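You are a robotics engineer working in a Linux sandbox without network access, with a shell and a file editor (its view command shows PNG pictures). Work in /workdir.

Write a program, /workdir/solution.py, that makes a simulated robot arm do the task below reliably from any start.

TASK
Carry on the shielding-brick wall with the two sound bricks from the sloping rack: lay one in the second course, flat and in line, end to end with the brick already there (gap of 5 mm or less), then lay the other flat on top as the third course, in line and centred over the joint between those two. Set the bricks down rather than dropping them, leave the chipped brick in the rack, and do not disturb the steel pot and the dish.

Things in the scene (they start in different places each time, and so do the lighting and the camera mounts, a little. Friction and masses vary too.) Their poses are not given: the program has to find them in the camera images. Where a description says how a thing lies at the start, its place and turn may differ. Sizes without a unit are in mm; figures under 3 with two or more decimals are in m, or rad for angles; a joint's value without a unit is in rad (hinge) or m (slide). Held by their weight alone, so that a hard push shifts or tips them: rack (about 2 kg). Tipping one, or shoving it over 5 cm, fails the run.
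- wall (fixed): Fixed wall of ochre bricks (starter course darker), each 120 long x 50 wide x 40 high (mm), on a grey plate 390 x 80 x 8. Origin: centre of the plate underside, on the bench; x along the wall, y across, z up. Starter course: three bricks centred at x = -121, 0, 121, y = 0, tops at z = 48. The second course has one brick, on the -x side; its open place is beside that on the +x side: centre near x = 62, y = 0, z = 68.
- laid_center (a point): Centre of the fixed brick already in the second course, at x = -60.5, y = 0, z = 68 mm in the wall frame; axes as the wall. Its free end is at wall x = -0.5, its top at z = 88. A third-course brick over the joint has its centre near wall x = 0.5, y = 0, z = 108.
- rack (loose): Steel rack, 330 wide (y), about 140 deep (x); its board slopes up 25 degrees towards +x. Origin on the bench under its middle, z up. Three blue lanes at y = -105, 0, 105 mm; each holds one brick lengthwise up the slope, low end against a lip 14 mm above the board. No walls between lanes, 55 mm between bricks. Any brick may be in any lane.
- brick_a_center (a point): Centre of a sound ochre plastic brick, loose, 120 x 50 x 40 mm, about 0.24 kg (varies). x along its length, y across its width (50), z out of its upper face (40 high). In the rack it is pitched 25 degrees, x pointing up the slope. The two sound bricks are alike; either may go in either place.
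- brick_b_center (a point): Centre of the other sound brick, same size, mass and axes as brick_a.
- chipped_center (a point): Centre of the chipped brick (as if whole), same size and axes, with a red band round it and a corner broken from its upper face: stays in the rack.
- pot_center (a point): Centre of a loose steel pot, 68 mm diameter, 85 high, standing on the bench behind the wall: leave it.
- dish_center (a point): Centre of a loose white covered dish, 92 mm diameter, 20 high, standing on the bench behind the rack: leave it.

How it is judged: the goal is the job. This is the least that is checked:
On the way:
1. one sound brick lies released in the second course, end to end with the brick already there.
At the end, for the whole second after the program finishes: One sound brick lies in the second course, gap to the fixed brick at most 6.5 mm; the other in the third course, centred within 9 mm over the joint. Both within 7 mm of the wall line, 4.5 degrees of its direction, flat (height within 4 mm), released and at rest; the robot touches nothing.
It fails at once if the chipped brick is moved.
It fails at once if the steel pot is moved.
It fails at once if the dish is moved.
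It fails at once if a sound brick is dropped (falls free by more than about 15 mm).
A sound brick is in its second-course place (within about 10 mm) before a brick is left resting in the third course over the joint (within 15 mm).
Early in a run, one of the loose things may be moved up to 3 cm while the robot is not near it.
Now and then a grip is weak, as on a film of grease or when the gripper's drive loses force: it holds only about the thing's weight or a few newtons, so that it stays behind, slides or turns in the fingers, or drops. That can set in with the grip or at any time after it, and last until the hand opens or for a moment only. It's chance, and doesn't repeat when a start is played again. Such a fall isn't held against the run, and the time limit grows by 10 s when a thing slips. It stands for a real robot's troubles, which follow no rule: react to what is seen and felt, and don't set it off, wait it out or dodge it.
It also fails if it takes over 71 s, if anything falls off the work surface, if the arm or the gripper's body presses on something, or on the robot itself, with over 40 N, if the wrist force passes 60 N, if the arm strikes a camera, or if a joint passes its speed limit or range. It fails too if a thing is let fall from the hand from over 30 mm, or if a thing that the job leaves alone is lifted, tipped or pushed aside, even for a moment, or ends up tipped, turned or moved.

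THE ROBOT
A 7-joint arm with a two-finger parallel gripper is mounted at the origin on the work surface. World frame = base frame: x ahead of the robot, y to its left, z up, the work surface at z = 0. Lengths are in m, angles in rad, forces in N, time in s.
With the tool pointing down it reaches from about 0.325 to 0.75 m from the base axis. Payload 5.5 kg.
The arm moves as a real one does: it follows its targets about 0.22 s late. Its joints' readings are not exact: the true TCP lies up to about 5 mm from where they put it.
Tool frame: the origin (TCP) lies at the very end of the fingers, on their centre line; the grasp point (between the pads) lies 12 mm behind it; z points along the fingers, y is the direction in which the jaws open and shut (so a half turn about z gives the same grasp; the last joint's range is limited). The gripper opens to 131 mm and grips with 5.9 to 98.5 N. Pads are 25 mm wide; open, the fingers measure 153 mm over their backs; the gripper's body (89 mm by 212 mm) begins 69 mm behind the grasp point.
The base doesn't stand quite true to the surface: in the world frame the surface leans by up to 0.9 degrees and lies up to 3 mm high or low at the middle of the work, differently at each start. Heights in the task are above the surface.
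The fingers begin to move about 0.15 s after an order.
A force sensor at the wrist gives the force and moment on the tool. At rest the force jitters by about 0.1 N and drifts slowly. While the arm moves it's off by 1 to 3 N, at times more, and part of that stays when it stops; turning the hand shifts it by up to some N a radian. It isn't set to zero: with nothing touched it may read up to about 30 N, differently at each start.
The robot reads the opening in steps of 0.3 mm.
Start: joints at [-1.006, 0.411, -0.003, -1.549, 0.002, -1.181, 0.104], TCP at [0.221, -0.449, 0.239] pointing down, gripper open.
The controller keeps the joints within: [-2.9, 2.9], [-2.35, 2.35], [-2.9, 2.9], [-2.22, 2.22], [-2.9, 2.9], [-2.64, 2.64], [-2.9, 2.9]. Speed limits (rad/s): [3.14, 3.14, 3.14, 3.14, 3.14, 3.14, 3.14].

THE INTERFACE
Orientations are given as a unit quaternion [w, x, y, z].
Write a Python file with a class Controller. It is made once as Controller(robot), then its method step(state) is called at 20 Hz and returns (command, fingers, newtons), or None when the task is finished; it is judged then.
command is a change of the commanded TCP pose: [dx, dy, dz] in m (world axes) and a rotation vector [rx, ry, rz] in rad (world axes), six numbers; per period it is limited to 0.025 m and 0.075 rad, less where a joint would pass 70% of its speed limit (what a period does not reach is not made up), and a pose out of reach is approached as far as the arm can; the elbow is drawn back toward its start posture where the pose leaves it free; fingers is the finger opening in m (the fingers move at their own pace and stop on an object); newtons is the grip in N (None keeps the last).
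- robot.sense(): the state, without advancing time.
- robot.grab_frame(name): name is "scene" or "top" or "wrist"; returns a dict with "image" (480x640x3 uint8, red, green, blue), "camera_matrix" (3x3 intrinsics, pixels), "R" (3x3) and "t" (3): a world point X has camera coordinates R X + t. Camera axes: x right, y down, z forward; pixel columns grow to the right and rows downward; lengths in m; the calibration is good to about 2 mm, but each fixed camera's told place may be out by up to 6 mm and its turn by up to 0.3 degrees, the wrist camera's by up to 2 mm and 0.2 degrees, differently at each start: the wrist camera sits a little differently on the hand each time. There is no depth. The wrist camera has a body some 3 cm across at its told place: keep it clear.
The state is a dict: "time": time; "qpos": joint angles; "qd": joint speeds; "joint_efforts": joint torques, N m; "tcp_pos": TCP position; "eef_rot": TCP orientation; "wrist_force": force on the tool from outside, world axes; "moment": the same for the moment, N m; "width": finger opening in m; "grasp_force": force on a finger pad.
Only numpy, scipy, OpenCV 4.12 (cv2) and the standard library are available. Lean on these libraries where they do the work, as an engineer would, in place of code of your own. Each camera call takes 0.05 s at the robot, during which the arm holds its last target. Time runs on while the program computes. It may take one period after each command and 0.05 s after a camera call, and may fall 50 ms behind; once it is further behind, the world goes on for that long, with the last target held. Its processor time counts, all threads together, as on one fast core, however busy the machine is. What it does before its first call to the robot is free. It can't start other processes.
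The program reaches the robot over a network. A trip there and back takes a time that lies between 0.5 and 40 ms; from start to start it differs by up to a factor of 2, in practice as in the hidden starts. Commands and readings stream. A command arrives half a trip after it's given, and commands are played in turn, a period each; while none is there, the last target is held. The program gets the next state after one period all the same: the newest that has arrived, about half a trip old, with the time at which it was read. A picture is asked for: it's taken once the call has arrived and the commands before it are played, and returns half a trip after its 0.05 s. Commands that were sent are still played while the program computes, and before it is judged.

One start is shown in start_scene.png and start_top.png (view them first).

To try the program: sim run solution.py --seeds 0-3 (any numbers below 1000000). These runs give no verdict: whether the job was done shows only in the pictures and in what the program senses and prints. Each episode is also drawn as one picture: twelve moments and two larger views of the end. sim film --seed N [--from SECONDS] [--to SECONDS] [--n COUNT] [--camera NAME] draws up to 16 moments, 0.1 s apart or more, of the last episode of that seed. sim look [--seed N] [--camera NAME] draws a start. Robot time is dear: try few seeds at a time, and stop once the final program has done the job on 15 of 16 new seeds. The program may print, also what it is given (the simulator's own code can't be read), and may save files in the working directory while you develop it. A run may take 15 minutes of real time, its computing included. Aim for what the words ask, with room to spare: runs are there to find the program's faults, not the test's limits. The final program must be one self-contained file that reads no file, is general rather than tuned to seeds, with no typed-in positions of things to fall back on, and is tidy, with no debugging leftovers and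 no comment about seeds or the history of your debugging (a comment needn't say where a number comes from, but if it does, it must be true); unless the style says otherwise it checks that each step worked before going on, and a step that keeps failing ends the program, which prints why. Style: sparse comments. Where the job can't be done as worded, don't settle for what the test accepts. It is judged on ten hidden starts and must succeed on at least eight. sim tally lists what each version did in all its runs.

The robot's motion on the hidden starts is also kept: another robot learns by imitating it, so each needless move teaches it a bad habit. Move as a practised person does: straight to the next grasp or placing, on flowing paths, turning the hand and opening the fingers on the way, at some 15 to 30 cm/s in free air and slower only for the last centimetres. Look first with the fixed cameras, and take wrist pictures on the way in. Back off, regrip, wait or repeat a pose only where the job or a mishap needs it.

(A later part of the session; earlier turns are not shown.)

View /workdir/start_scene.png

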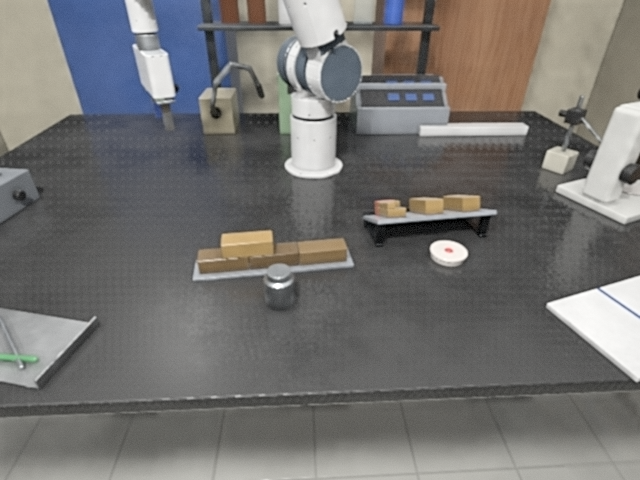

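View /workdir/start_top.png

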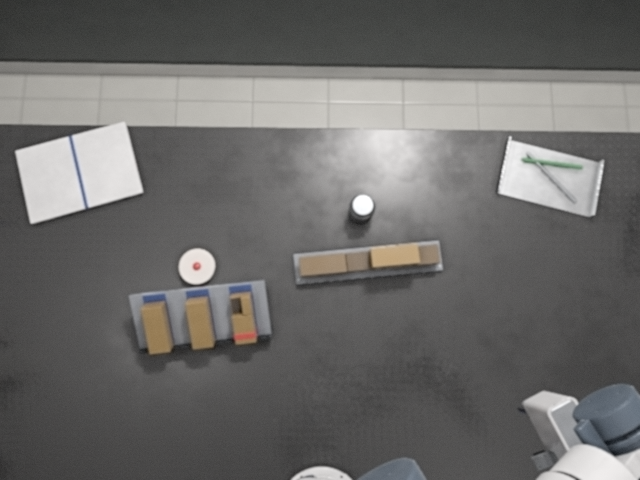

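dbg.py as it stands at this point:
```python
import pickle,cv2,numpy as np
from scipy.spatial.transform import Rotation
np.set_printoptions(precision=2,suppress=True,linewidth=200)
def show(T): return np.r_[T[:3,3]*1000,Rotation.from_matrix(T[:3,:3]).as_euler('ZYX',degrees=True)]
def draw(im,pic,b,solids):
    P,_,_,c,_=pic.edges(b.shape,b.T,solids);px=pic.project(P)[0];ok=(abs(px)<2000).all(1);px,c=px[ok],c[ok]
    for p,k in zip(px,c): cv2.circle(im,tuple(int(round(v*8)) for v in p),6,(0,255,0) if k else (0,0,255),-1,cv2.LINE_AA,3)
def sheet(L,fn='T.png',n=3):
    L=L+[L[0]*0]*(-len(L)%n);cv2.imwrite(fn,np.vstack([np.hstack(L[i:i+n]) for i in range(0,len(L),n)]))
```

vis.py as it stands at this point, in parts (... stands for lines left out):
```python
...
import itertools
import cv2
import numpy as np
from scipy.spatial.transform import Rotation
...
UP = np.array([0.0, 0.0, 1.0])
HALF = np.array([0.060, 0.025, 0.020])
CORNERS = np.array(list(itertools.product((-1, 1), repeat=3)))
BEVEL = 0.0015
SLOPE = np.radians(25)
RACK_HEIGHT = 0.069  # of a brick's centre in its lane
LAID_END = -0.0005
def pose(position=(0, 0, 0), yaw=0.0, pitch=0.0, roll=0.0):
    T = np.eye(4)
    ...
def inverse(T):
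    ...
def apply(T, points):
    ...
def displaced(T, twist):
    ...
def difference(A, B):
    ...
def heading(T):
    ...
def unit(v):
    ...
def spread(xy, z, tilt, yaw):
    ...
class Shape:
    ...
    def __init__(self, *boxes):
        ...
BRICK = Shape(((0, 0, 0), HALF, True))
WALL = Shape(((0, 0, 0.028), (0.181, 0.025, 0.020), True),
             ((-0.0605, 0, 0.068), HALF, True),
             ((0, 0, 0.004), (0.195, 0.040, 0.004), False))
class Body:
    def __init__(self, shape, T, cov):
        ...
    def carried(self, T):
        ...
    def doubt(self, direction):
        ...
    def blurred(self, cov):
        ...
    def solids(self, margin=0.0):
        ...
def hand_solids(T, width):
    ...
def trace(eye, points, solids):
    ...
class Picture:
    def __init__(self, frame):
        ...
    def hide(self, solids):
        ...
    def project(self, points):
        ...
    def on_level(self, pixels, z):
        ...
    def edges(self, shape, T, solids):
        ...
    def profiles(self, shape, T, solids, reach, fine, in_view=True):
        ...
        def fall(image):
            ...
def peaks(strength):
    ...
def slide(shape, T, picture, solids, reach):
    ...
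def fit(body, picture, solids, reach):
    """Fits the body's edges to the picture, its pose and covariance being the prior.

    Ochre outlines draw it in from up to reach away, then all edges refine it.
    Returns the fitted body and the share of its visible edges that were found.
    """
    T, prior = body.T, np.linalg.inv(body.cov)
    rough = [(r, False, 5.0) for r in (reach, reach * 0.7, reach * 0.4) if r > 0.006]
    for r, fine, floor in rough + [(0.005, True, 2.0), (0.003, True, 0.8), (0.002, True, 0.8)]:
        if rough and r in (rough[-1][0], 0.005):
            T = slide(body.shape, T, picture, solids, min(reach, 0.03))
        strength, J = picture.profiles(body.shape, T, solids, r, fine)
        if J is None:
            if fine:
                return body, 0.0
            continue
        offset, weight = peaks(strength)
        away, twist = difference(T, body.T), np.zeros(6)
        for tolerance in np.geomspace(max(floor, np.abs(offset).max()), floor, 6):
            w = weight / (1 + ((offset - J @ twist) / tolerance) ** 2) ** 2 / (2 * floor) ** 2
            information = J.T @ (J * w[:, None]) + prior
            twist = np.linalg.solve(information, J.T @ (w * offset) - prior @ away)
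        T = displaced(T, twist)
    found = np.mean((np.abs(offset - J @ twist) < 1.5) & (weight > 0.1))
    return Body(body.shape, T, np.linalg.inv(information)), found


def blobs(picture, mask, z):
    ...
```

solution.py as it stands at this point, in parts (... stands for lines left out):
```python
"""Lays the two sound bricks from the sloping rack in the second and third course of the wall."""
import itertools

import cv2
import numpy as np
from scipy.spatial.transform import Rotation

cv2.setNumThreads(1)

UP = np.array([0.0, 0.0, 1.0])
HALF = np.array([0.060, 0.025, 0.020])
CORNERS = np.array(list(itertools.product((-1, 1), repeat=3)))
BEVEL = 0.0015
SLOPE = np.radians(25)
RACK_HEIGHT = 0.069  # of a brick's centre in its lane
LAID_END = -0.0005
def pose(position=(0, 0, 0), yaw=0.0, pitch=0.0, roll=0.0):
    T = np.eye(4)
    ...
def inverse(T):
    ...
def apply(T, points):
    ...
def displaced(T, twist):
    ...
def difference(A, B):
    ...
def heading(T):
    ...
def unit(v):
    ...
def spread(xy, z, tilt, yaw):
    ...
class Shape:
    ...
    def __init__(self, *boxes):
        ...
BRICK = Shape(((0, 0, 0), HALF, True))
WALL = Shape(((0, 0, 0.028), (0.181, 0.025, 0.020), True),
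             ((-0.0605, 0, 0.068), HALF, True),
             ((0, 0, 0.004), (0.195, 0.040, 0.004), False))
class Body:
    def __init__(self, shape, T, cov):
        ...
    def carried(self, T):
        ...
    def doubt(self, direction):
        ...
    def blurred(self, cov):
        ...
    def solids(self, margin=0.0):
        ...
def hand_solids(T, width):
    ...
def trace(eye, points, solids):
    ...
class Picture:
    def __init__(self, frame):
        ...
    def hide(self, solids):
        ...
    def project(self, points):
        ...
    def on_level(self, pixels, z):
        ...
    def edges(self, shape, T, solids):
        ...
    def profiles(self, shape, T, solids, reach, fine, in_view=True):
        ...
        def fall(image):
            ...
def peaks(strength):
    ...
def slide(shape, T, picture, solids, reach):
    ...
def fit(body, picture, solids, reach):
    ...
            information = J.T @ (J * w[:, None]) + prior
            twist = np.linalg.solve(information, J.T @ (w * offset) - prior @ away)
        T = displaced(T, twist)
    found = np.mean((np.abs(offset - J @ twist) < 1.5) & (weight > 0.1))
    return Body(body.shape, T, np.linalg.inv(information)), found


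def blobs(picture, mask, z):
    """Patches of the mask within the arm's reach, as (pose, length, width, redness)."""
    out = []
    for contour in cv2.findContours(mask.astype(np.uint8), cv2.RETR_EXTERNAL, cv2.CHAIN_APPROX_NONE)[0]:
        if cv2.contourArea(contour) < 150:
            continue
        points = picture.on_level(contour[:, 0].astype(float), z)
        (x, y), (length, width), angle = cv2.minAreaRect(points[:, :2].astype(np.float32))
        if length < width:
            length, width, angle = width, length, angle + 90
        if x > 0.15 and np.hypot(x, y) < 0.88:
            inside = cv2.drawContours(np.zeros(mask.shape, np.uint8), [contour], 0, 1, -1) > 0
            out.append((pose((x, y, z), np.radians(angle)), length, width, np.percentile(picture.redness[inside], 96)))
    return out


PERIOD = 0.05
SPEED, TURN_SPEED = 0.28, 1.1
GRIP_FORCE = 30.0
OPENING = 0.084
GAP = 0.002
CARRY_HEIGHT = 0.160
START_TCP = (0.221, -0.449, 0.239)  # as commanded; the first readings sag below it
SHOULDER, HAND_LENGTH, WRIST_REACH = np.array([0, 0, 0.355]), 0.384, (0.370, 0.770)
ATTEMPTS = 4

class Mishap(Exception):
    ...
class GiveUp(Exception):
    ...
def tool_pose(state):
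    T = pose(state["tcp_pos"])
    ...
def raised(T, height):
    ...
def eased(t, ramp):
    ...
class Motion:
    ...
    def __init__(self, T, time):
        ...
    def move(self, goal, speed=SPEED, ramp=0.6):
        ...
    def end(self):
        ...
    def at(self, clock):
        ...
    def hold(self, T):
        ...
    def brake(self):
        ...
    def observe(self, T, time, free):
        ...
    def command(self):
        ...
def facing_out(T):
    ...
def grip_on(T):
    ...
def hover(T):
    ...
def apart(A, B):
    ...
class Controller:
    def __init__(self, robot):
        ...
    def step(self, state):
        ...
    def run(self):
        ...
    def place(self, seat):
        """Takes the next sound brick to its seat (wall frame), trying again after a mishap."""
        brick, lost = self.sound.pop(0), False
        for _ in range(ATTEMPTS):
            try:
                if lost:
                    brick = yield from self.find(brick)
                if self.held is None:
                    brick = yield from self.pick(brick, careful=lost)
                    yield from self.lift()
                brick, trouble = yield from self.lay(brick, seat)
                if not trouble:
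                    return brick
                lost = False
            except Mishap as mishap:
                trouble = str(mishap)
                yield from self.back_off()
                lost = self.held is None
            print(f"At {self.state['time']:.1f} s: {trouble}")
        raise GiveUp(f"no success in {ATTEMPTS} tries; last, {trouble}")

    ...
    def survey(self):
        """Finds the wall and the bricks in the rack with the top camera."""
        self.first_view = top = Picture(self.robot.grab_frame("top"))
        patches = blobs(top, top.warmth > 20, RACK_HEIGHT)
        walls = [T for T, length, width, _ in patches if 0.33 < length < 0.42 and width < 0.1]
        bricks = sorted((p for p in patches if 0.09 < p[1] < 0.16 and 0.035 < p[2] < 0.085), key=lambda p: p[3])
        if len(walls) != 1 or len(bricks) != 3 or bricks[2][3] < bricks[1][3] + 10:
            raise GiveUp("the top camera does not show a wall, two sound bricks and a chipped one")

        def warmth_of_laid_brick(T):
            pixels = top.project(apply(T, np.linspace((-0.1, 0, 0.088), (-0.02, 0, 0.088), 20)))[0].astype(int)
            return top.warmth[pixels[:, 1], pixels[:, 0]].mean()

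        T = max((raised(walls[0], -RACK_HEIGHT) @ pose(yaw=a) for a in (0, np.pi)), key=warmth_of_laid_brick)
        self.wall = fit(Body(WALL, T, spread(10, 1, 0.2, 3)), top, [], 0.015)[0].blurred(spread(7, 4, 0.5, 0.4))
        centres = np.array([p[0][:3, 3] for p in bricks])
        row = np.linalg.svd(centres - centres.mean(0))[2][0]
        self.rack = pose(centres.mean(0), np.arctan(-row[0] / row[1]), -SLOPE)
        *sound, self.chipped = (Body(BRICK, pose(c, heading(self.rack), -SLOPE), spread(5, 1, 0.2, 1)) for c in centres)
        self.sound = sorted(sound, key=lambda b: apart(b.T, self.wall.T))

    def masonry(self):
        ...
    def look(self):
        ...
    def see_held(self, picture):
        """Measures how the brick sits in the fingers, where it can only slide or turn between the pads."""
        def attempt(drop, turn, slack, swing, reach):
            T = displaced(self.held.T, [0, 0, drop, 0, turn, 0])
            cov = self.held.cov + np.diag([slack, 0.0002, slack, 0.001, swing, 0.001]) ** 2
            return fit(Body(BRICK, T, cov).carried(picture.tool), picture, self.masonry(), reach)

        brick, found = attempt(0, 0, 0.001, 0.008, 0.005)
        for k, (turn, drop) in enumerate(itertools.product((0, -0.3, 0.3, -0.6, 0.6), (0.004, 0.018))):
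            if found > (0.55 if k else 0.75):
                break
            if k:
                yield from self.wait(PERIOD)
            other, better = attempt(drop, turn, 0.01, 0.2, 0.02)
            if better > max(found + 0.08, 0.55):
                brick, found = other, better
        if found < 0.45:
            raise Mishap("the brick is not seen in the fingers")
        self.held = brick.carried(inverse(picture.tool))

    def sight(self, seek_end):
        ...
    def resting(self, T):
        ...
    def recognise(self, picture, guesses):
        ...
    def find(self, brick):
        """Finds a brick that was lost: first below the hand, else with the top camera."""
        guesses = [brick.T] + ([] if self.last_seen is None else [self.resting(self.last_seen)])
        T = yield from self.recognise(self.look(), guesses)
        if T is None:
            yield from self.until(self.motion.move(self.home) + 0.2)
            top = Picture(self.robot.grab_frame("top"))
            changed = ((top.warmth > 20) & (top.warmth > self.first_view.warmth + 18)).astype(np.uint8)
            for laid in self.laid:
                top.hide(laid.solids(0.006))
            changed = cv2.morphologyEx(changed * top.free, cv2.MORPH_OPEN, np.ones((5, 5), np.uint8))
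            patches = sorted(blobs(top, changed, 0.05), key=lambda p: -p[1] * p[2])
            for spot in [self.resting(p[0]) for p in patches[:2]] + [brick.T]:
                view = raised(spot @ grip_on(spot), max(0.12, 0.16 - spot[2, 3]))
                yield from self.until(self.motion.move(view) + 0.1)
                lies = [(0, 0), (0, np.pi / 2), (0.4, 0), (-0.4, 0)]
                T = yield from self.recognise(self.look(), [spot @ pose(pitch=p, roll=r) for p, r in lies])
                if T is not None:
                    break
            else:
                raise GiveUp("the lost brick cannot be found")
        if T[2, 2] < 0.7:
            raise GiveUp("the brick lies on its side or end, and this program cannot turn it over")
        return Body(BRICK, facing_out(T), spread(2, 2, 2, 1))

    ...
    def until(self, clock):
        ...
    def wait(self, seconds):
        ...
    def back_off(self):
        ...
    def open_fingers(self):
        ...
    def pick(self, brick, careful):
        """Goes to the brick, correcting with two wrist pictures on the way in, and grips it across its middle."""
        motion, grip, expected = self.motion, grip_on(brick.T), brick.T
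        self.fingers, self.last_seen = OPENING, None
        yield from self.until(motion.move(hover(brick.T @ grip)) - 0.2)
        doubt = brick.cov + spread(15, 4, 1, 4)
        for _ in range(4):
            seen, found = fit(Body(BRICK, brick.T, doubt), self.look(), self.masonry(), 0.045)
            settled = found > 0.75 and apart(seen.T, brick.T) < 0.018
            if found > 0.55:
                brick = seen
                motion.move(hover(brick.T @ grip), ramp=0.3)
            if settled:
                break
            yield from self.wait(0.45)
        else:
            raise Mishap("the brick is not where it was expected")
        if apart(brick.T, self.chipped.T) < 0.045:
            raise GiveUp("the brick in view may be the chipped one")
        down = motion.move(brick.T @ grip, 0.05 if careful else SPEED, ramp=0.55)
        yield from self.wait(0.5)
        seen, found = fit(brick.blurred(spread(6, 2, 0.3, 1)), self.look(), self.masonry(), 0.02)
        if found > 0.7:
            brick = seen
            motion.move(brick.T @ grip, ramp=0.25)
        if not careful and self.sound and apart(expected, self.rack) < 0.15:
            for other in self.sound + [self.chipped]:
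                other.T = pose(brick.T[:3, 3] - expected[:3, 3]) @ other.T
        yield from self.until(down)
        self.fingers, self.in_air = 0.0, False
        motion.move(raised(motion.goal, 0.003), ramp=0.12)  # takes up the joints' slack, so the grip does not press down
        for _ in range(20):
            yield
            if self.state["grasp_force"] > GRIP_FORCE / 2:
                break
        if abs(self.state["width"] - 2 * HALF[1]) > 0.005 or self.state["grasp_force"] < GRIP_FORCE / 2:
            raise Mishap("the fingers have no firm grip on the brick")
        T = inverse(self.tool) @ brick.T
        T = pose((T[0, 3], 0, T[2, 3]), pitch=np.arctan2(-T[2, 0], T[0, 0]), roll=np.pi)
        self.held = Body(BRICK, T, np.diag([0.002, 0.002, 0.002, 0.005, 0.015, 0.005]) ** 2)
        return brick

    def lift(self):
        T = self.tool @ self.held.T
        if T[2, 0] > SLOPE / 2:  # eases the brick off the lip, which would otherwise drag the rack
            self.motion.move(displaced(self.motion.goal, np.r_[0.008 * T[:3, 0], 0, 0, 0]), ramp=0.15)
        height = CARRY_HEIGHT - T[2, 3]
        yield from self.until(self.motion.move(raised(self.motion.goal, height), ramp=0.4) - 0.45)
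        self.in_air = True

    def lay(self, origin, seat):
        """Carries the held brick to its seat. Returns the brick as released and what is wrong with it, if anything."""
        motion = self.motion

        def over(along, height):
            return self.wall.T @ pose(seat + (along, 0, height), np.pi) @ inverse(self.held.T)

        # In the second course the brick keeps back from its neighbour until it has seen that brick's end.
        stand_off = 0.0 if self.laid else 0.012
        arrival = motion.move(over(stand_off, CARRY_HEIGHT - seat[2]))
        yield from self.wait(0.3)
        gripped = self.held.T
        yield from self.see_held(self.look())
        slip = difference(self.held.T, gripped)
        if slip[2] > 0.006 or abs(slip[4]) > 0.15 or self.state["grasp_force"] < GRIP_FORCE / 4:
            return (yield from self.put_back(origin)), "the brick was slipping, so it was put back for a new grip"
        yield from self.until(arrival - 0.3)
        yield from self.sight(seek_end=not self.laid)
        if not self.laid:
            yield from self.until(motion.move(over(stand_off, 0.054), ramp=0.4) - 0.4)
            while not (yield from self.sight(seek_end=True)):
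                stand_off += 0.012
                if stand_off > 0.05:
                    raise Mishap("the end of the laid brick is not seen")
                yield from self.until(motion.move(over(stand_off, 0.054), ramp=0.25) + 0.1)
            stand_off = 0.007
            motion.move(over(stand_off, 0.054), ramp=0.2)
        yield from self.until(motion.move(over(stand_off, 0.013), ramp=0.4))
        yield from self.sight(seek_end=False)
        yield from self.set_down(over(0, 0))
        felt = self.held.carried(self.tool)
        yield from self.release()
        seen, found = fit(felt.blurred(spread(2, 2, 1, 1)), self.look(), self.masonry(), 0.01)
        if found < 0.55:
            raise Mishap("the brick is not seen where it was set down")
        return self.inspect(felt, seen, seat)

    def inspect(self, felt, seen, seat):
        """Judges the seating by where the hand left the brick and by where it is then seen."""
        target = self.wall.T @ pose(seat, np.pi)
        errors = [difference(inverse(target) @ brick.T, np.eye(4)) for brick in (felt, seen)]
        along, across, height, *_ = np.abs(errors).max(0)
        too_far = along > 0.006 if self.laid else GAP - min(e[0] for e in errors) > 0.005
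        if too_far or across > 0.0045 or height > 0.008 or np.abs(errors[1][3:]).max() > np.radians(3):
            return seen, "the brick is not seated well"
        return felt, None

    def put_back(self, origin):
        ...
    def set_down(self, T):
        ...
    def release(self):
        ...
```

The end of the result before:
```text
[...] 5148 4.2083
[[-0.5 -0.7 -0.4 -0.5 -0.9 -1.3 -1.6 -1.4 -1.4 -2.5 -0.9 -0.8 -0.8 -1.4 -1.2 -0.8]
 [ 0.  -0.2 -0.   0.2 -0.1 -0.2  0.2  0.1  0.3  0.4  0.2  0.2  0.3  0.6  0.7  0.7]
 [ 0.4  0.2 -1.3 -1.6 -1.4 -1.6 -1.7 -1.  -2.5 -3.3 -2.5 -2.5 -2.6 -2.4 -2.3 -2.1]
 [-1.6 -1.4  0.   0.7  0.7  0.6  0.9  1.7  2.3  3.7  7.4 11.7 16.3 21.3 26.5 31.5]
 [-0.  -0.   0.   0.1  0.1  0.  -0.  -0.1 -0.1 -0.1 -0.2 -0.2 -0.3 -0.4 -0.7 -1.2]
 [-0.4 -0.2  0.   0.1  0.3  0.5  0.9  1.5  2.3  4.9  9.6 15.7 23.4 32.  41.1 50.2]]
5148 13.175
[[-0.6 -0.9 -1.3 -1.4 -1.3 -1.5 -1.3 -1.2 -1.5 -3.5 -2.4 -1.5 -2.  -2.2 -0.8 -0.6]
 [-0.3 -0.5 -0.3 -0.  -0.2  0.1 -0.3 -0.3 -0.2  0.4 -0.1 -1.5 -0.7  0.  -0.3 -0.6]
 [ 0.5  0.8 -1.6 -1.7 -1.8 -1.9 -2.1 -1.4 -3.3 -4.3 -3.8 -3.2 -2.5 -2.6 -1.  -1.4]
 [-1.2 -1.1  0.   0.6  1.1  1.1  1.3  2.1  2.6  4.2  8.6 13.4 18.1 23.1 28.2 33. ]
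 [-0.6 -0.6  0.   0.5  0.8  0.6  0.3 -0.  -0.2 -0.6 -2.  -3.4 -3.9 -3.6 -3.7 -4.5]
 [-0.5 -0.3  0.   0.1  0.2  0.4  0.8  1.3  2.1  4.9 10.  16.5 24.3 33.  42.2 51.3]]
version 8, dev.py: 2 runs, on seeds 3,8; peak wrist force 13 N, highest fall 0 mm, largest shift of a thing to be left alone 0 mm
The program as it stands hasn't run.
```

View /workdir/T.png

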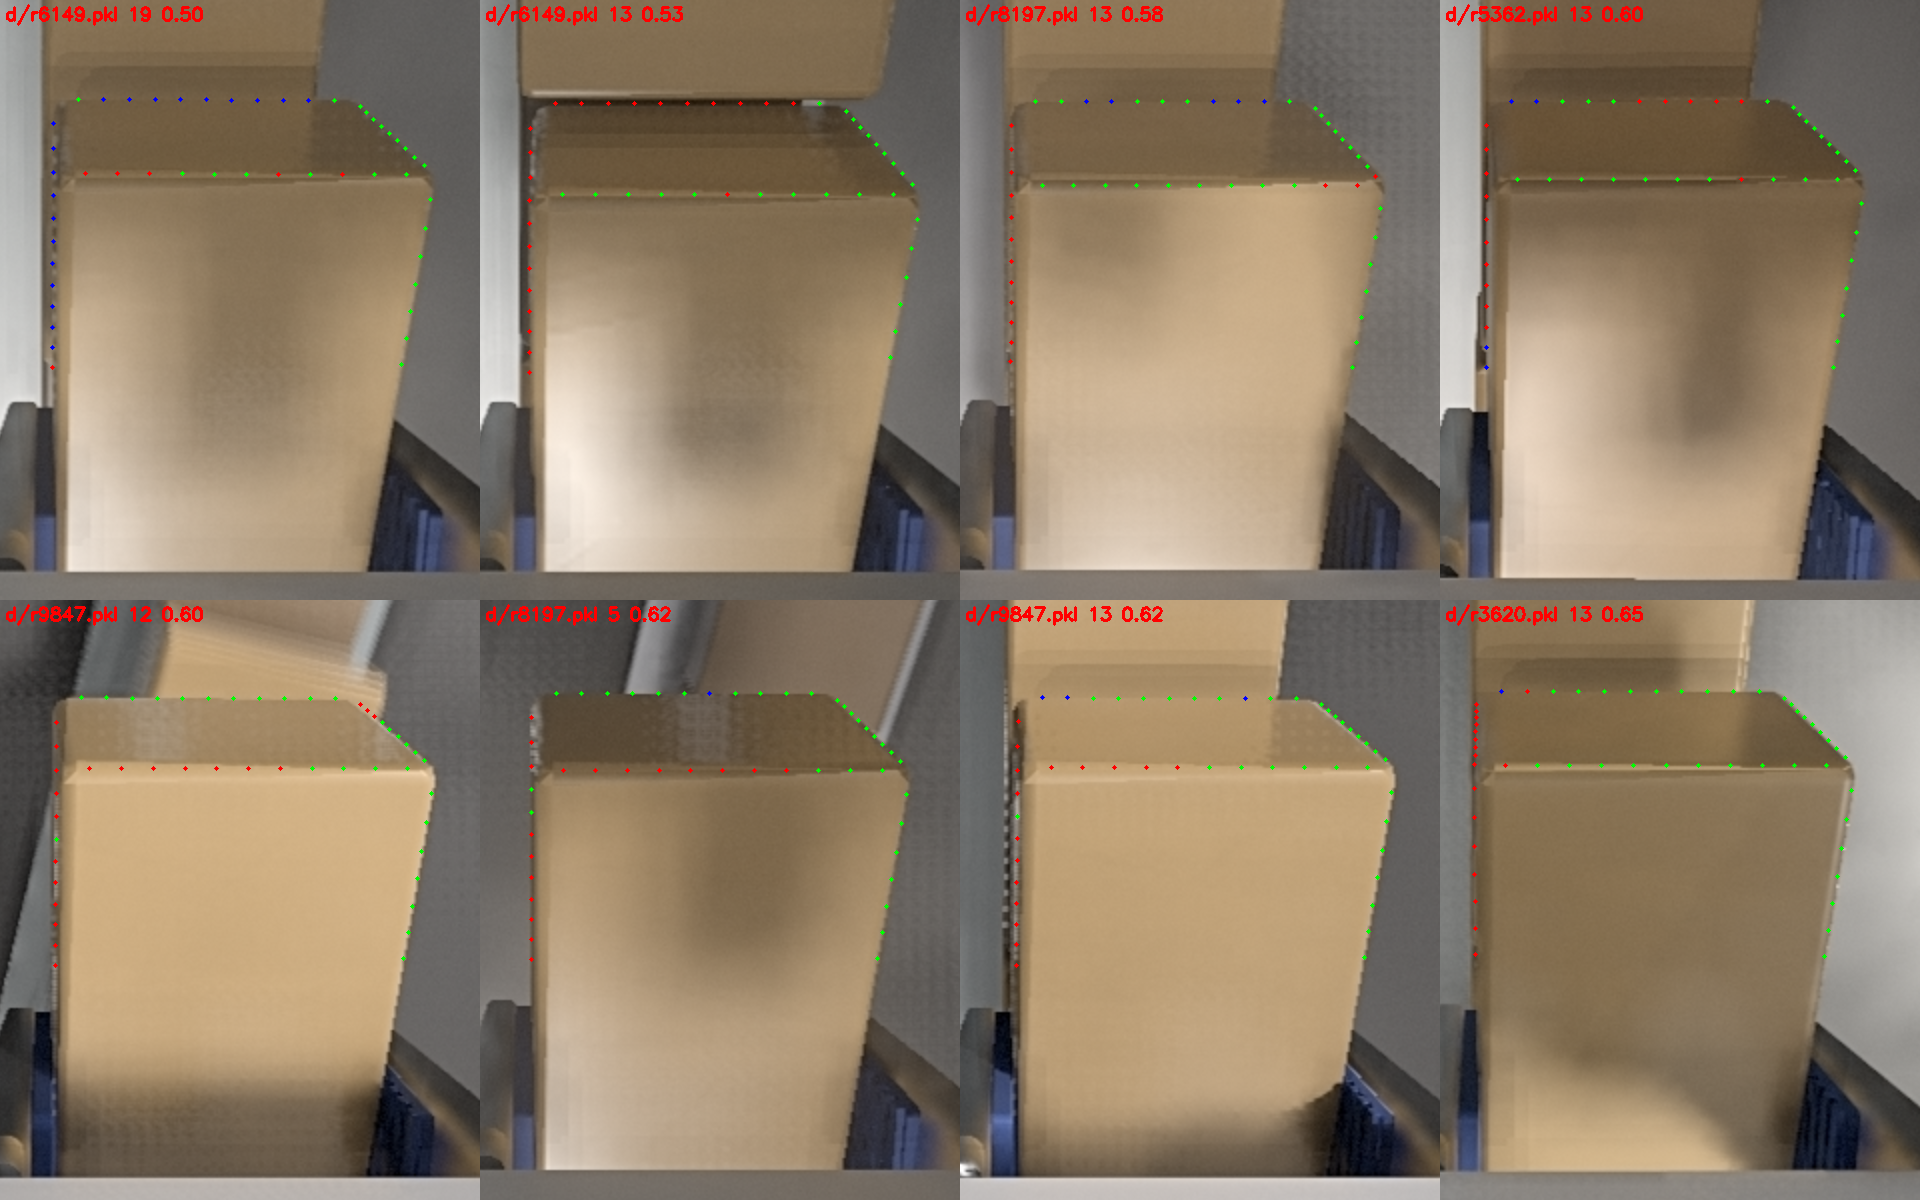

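```bash
cd /workdir; python3 - <<'E'
s=open('ctl.py').read()
def R(a,b):
    global s
    assert a in s,a; s=s.replace(a,b)
R("OPENING = 0.084","OPENING = 0.072")
R("yield from self.until(down)\n        self.fingers, self.in_air = 0.0, False\n        motion.move(raised(motion.goal, 0.003), ramp=0.12)  # takes up the joints' slack, so the grip does not press down\n",
  "yield from self.until(down)\n        motion.move(raised(motion.goal, 0.003), ramp=0.12)  # takes up the joints' slack, so the grip does not press\n        yield\n        self.fingers, self.in_air = 0.0, False\n")
R("found > (0.55 if k else 0.75)","found > (0.6 if k else 0.8)")
R("if better > max(found + 0.08, 0.55):","if better > max(found + 0.1, 0.6):")
R('''                if self.held is None:
                    brick = yield from self.pick(brick, careful=lost)
                    yield from self.lift()
                brick, trouble = yield from self.lay(brick, seat)
''','''                origin = None
                if self.held is None:
                    origin = brick = yield from self.pick(brick, careful=lost)
                    yield from self.lift()
                brick, trouble = yield from self.lay(seat, origin)
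''')
R("def lay(self, origin, seat):","def lay(self, seat, origin):")
R('''        if slip[2] > 0.006 or abs(slip[4]) > 0.15 or self.state["grasp_force"] < GRIP_FORCE / 4:
''','''        slipping = slip[2] > 0.006 or abs(slip[4]) > 0.15 or self.state["grasp_force"] < GRIP_FORCE / 4
        if slipping and origin is not None and apart(origin.T, motion.goal) > 0.1:
''')
open('ctl.py','w').write(s)
s=open('vis.py').read()
R("    found = np.mean((np.abs(offset - J @ twist) < 1.5) & (weight > 0.1))","    near = np.maximum(1.5, 0.0009 * np.linalg.norm(J[:, :3], axis=1))\n    found = np.mean((np.abs(offset - J @ twist) < near) & (weight > 0.1))")
open('vis.py','w').write(s)
E
OPENBLAS_NUM_THREADS=1 python3 - <<'E'
s=open('/workdir/bench2.py').read();exec(s[:s.index("for g in")])
E
time sim look --seed 100 --camera top
```

```text
base
   (False, 0.005) 61 q [0.53 0.56 0.67 0.69 0.7 ] mean 0.93 dz 0.0 0.0 step 0.4
   (False, 0.01) 16 q [0.86 0.86 0.87 0.89 0.92] mean 0.95 dz 0.0 0.0 step 1.3
   (False, 0.02) 19 q [0.91 0.92 0.96 0.96 0.97] mean 0.99 dz 0.0 0.0 step 1.02
   (False, 0.045) 19 q [0.78 0.8  0.92 0.92 0.93] mean 0.96 dz 0.0 0.0 step 2.73
   (True, 0.005) 16 q [0.63 0.63 0.75 0.76 0.84] mean 0.9 dz 0.0 0.03 step 0.99
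   (True, 0.01) 2 q [0.99 0.99] mean 0.99 dz 0.0 0.0 step 0.63
   (True, 0.03) 22 q [0.6  0.75 0.79 0.8  0.81] mean 0.89 dz 0.01 0.06 step 2.07
picture: /workdir/pics/look_1.png

real	0m1.289s
user	0m0.029s
sys	0m0.004s
```

```bash
cd /workdir; mkdir -p looks; for s in $(seq 100 159); do f=$(sim look --seed $s --camera top | awk '{print $2}'); cp $f looks/$s.png; done; cat > t4.py <<'E'
from solution import *
from dbg import *
import glob
f0=pickle.load(open('d/p0.pkl','rb'))[1]['top'];L=[]
for fn in sorted(glob.glob('looks/*.png')):
    im=cv2.imread(fn);f=dict(f0,image=im[...,::-1]);top=Picture(f);ok=[]
    for th in (8,11,14,17,20,24,28,32,36,42):
        P=blobs(top,top.warmth>th,RACK_HEIGHT)
        w=[T for T,l,wd,_ in P if .33<l<.42 and wd<.1];b=sorted((p for p in P if .09<p[1]<.16 and .035<p[2]<.085),key=lambda p:p[3])
        good=len(w)==1 and len(b)==3 and b[2][3]>b[1][3]+10
        ok.append('#' if good else '.')
        if th==20 and good:
            def wl(T):
                px=top.project(apply(T,np.linspace((-.1,0,.088),(-.02,0,.088),20)))[0].astype(int);return top.warmth[px[:,1],px[:,0]].mean()
            T=raised(w[0],-RACK_HEIGHT);T=T if T[1,0]>0 else T@pose(yaw=np.pi)
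            info=(round(b[2][3]-b[1][3]),round(wl(T)-wl(T@pose(yaw=np.pi))),round(min(np.hypot(*p[0][:2,3]) for p in b),2),round(np.hypot(*(T@pose((.06,0,0)))[:2,3]),2))
        elif th==20: info=None
    print(fn[6:9],''.join(ok),str(info).replace('np.float64',''));L.append(cv2.resize(im[110:400,60:600],None,fx=.59,fy=.59,interpolation=cv2.INTER_AREA))
sheet(L,n=6)
E
python3 t4.py
```

View /workdir/T.png

```text
100 #########. (65, 27, (0.49), (0.67))
101 .######... (67, 28, (0.58), (0.62))
102 ######.... (60, 29, (0.49), (0.53))
103 #######... (34, 35, (0.52), (0.58))
104 #######... (77, 30, (0.54), (0.68))
105 ######.... (71, 22, (0.6), (0.71))
106 #######... (69, 28, (0.55), (0.64))
107 ######.... (40, 28, (0.62), (0.63))
108 ########.. (78, 26, (0.53), (0.58))
109 #######... (76, 37, (0.57), (0.64))
110 #####..... (71, 21, (0.52), (0.56))
111 #######... (72, 26, (0.5), (0.56))
112 .########. (63, 25, (0.59), (0.67))
113 #######... (46, 26, (0.47), (0.62))
114 #########. (66, 27, (0.52), (0.52))
115 ########.. (59, 30, (0.6), (0.59))
116 ########.. (74, 29, (0.61), (0.65))
117 ########.. (60, 28, (0.52), (0.71))
118 #########. (86, 28, (0.67), (0.55))
119 #######... (74, 21, (0.55), (0.63))
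120 ######.... (53, 24, (0.68), (0.51))
121 ########.. (65, 25, (0.54), (0.69))
122 ######.... (65, 25, (0.66), (0.63))
123 ########.. (80, 29, (0.67), (0.47))
124 ######.... (77, 22, (0.56), (0.52))
125 ######.... (60, 27, (0.59), (0.68))
126 #######... (61, 29, (0.56), (0.58))
127 #########. (66, 25, (0.43), (0.64))
128 #########. (57, 24, (0.66), (0.61))
129 ########.. (79, 38, (0.46), (0.59))
130 #######... (69, 28, (0.62), (0.52))
131 ########.. (55, 14, (0.55), (0.61))
132 #########. (75, 32, (0.6), (0.58))
133 #######... (73, 31, (0.61), (0.68))
134 ####...... None
135 ######.... (77, 28, (0.56), (0.66))
136 ########## (76, 27, (0.62), (0.6))
137 ########.. (57, 22, (0.53), (0.7))
138 ########.. (65, 27, (0.53), (0.55))
139 #########. (64, 25, (0.49), (0.64))
140 #########. (71, 25, (0.62), (0.57))
141 #######... (48, 26, (0.6), (0.54))
142 .######... (70, 24, (0.47), (0.6))
143 ######.... (70, 29, (0.56), (0.59))
144 #########. (67, 32, (0.5), (0.53))
145 ########## (72, 26, (0.55), (0.57))
146 ########.. (64, 25, (0.54), (0.68))
147 #####..... (61, 24, (0.49), (0.51))
148 #######... (65, 27, (0.55), (0.51))
149 #######... (65, 28, (0.48), (0.56))
150 #########. (45, 28, (0.55), (0.63))
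151 #######... (61, 29, (0.55), (0.5))
152 #######... (68, 29, (0.51), (0.55))
153 #######... (72, 26, (0.66), (0.64))
154 ######.... (79, 31, (0.55), (0.64))
155 ########.. (60, 27, (0.49), (0.69))
156 .####..... (81, 28, (0.49), (0.66))
157 #######... (80, 26, (0.57), (0.48))
158 #######... (61, 26, (0.65), (0.57))
159 #######... (59, 28, (0.57), (0.66))
```

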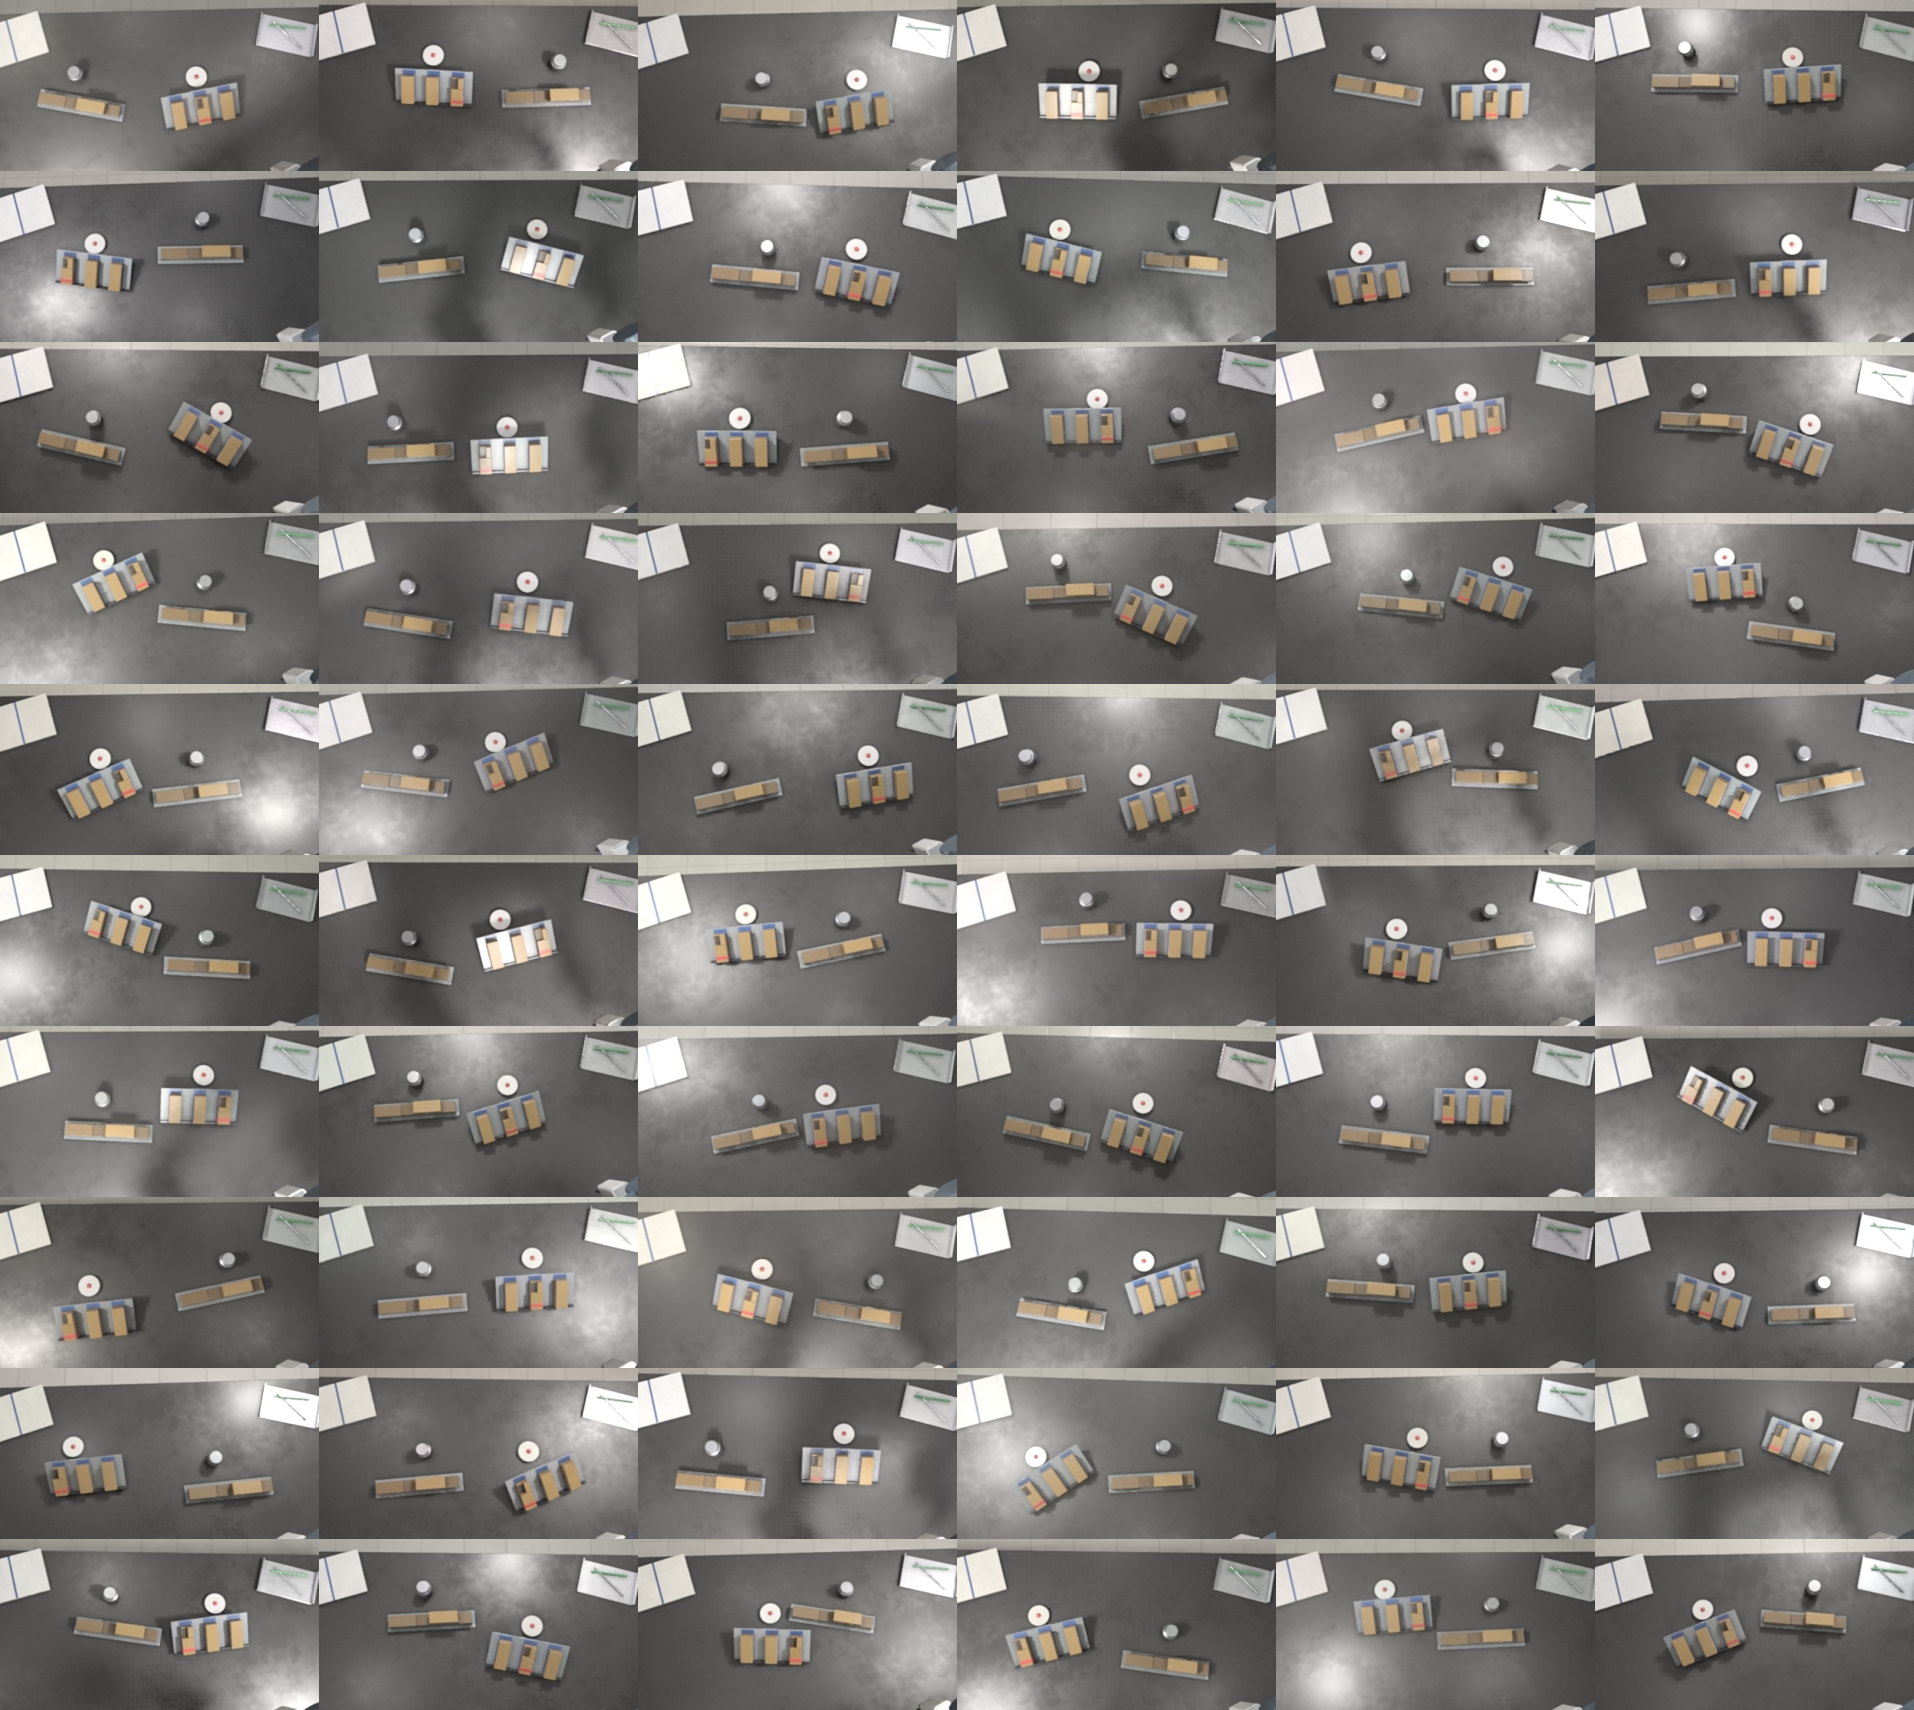

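```bash
cd /workdir; python3 - <<'E'
s=open('ctl.py').read()
def R(a,b):
    global s
    assert a in s,a; s=s.replace(a,b)
a=s.index("        patches = blobs(top, top.warmth > 20");b=s.index("            raise GiveUp(\"the top camera")
s=s[:a]+'''        for level in (16, 12, 21, 9, 27):
            patches = blobs(top, top.warmth > level, RACK_HEIGHT)
            walls = [p.T for p in patches if 0.33 < p.length < 0.42 and p.width < 0.1]
            bricks = [p for p in patches if 0.09 < p.length < 0.16 and 0.035 < p.width < 0.085]
            bricks.sort(key=lambda p: p.redness)
            if len(walls) == 1 and len(bricks) == 3 and bricks[2].redness > bricks[1].redness + 15:
                break
        else:
'''+s[b:]
R("p[0][:3, 3] for p in bricks","p.T[:3, 3] for p in bricks")
R("-p[1] * p[2]","-p.length * p.width")
R("self.resting(p[0])","self.resting(p.T)")
R('''        along, across, height, *_ = np.abs(errors).max(0)
        too_far = along > 0.006 if self.laid else GAP - min(e[0] for e in errors) > 0.005
        if too_far or across > 0.0045 or height > 0.008 or np.abs(errors[1][3:]).max() > np.radians(3):
            return seen, "the brick is not seated well"
        return felt, None
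''','''        along, across, height = np.abs(errors).max(0)[:3]
        askew, gap = np.abs(errors[1][3:]).max(), GAP - min(e[0] for e in errors)
        report = f"{along * 1000:.1f} mm off centre" if self.laid else f"gap {gap * 1000:.1f} mm"
        report += f", {across * 1000:.1f} mm off line, {np.degrees(askew):.1f} degrees askew"
        if (along > 0.006 if self.laid else gap > 0.005) or across > 0.0045 or height > 0.008 or askew > 0.05:
            return seen, f"the brick is not seated well ({report})"
        print(f"Course {2 + len(self.laid)}: {report}")
        return felt, None
''')
open('ctl.py','w').write(s)
s=open('vis.py').read()
R("import itertools\n","import itertools\nfrom collections import namedtuple\n")
R('''def blobs(picture, mask, z):
    """Patches of the mask within the arm's reach, as (pose, length, width, redness)."""''','''Patch = namedtuple("Patch", "T length width redness")


def blobs(picture, mask, z):
    """Patches of the mask that lie within the arm's reach, taken to be at height z."""''')
R("            out.append((pose((x, y, z), np.radians(angle)), length, width, np.percentile(picture.redness[inside], 96)))","            redness = np.percentile(picture.redness[inside], 96)\n            out.append(Patch(pose((x, y, z), np.radians(angle)), length, width, redness))")
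open('vis.py','w').write(s)
E
cat vis.py ctl.py > solution.py; cat solution.py hook.py > dev.py; mv d/r*.pkl d/old/; sim run dev.py --seeds 127,156,118,103,134; sim tally | tail -2
```

```text
seed 127: ran (19.98 s)
  peaks (forces smoothed over 0.04 s; joint_speed as a share of its limit): {'wrist_N': 23.28, 'joint_speed': 0.51}
  printed:
        [-0.03 -0.55 -0.19 -0.01 -0.   -0.06]    [ 0.28 -0.75 -0.58 -0.15 -0.01 -0.12]
    Course 2: gap 2.0 mm, 0.8 mm off line, 0.1 degrees askew
        [-0.13 -0.51  0.05 -0.02  0.01 -0.14]    [-0.11 -0.56  0.45 -0.19  0.32  0.2 ]
    Course 3: 0.1 mm off centre, 0.6 mm off line, 0.3 degrees askew
    Both bricks are laid.
    /workdir/d/r8391.pkl min pad 22.3 q4 -2.13 cpu 0.037 pics 15
seed 156: ran (19.45 s)
  peaks (forces smoothed over 0.04 s; joint_speed as a share of its limit): {'wrist_N': 14.81, 'joint_speed': 0.25}
  printed:
        [ 0.03 -0.42  1.72  0.   -0.03 -0.02]    [ 1.59 -0.32  1.63  0.17 -0.14  0.11]
    Course 2: gap 2.0 mm, 0.4 mm off line, 0.2 degrees askew
        [ 0.31 -0.54  1.52 -0.02 -0.01 -0.1 ]    [ 0.42 -0.36  2.09  0.08  0.25  0.06]
    Course 3: 0.4 mm off centre, 0.5 mm off line, 0.3 degrees askew
    Both bricks are laid.
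    /workdir/d/r1474.pkl min pad 30.0 q4 -2.07 cpu 0.039 pics 15
seed 118: ran (20.8 s)
  peaks (forces smoothed over 0.04 s; joint_speed as a share of its limit): {'wrist_N': 7.98, 'joint_speed': 0.2}
  printed:
        [ 0.32 -0.54  3.32  0.05 -0.08 -0.01]    [ 0.28 -1.33  0.64  0.21  0.3   0.16]
    Course 2: gap 1.7 mm, 1.3 mm off line, 0.3 degrees askew
        [ 0.22 -0.63  1.37  0.07 -0.04 -0.1 ]    [ 0.23 -1.14  1.15  0.51 -0.57 -0.01]
    Course 3: 0.2 mm off centre, 1.1 mm off line, 0.6 degrees askew
    Both bricks are laid.
    /workdir/d/r4356.pkl min pad 30.0 q4 -1.92 cpu 0.035 pics 15
seed 103: ran (19.53 s)
  peaks (forces smoothed over 0.04 s; joint_speed as a share of its limit): {'wrist_N': 7.46, 'joint_speed': 0.21}
  printed:
        [ 0.23 -0.33  2.45 -0.06 -0.08 -0.01]    [ 0.91 -0.27  1.03 -0.08  0.04 -0.02]
    Course 2: gap 1.8 mm, 0.3 mm off line, 0.1 degrees askew
        [ 0.02 -0.58  2.29 -0.04  0.01 -0.08]    [ 0.29 -0.8   1.09  0.61 -0.27 -0.26]
    Course 3: 0.3 mm off centre, 0.8 mm off line, 0.6 degrees askew
    Both bricks are laid.
    /workdir/d/r2799.pkl min pad 29.9 q4 -2.06 cpu 0.038 pics 15
seed 134: ran (33.98 s)
  peaks (forces smoothed over 0.04 s; joint_speed as a share of its limit): {'wrist_N': 35.79, 'joint_speed': 0.25}
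  printed:
        [-3.14  0.5   9.23  0.01  1.    0.07]    [-0.34  0.4   3.78 -0.23  1.51  0.44]
    At 8.2 s: the brick is not seated well (gap 5.1 mm, 0.5 mm off line, 1.5 degrees askew)
        [ 1.59 -4.54  1.54 -0.16 -2.21 -0.55]    [ 1.9  -5.4   2.02  0.45 -1.35 -0.55]
    At 14.3 s: the brick is not seated well (gap 0.4 mm, 5.4 mm off line, 1.3 degrees askew)
    At 20.5 s: the hand met something
        [-1.71 -0.27  4.41 -0.06  0.18 -0.04]    [ 0.72 -0.14  3.57  0.07  0.26  0.43]
    Course 2: gap 3.7 mm, 0.3 mm off line, 0.4 degrees askew
        [ 0.02 -0.66  4.78 -0.01  0.02 -0.06]    [ 0.64 -0.59  4.49  0.41  0.48  0.21]
    Course 3: 0.6 mm off centre, 0.7 mm off line, 0.5 degrees askew
    Both bricks are laid.
    /workdir/d/r4910.pkl min pad 21.7 q4 -2.06 cpu 0.053 pics 33
seed 103 drawn, picture: /workdir/pics/film_33_103.png
seed 118 drawn, picture: /workdir/pics/film_33_118.png
seed 127 drawn, picture: /workdir/pics/film_33_127.png
seed 134 drawn, picture: /workdir/pics/film_33_134.png
seed 156 drawn, picture: /workdir/pics/film_33_156.png
5 run
version 9, dev.py: 5 runs, on seeds 103,118,127,134,156; peak wrist force 36 N, highest fall 2 mm, largest shift of a thing to be left alone 0 mm
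The program as it stands hasn't run.
```

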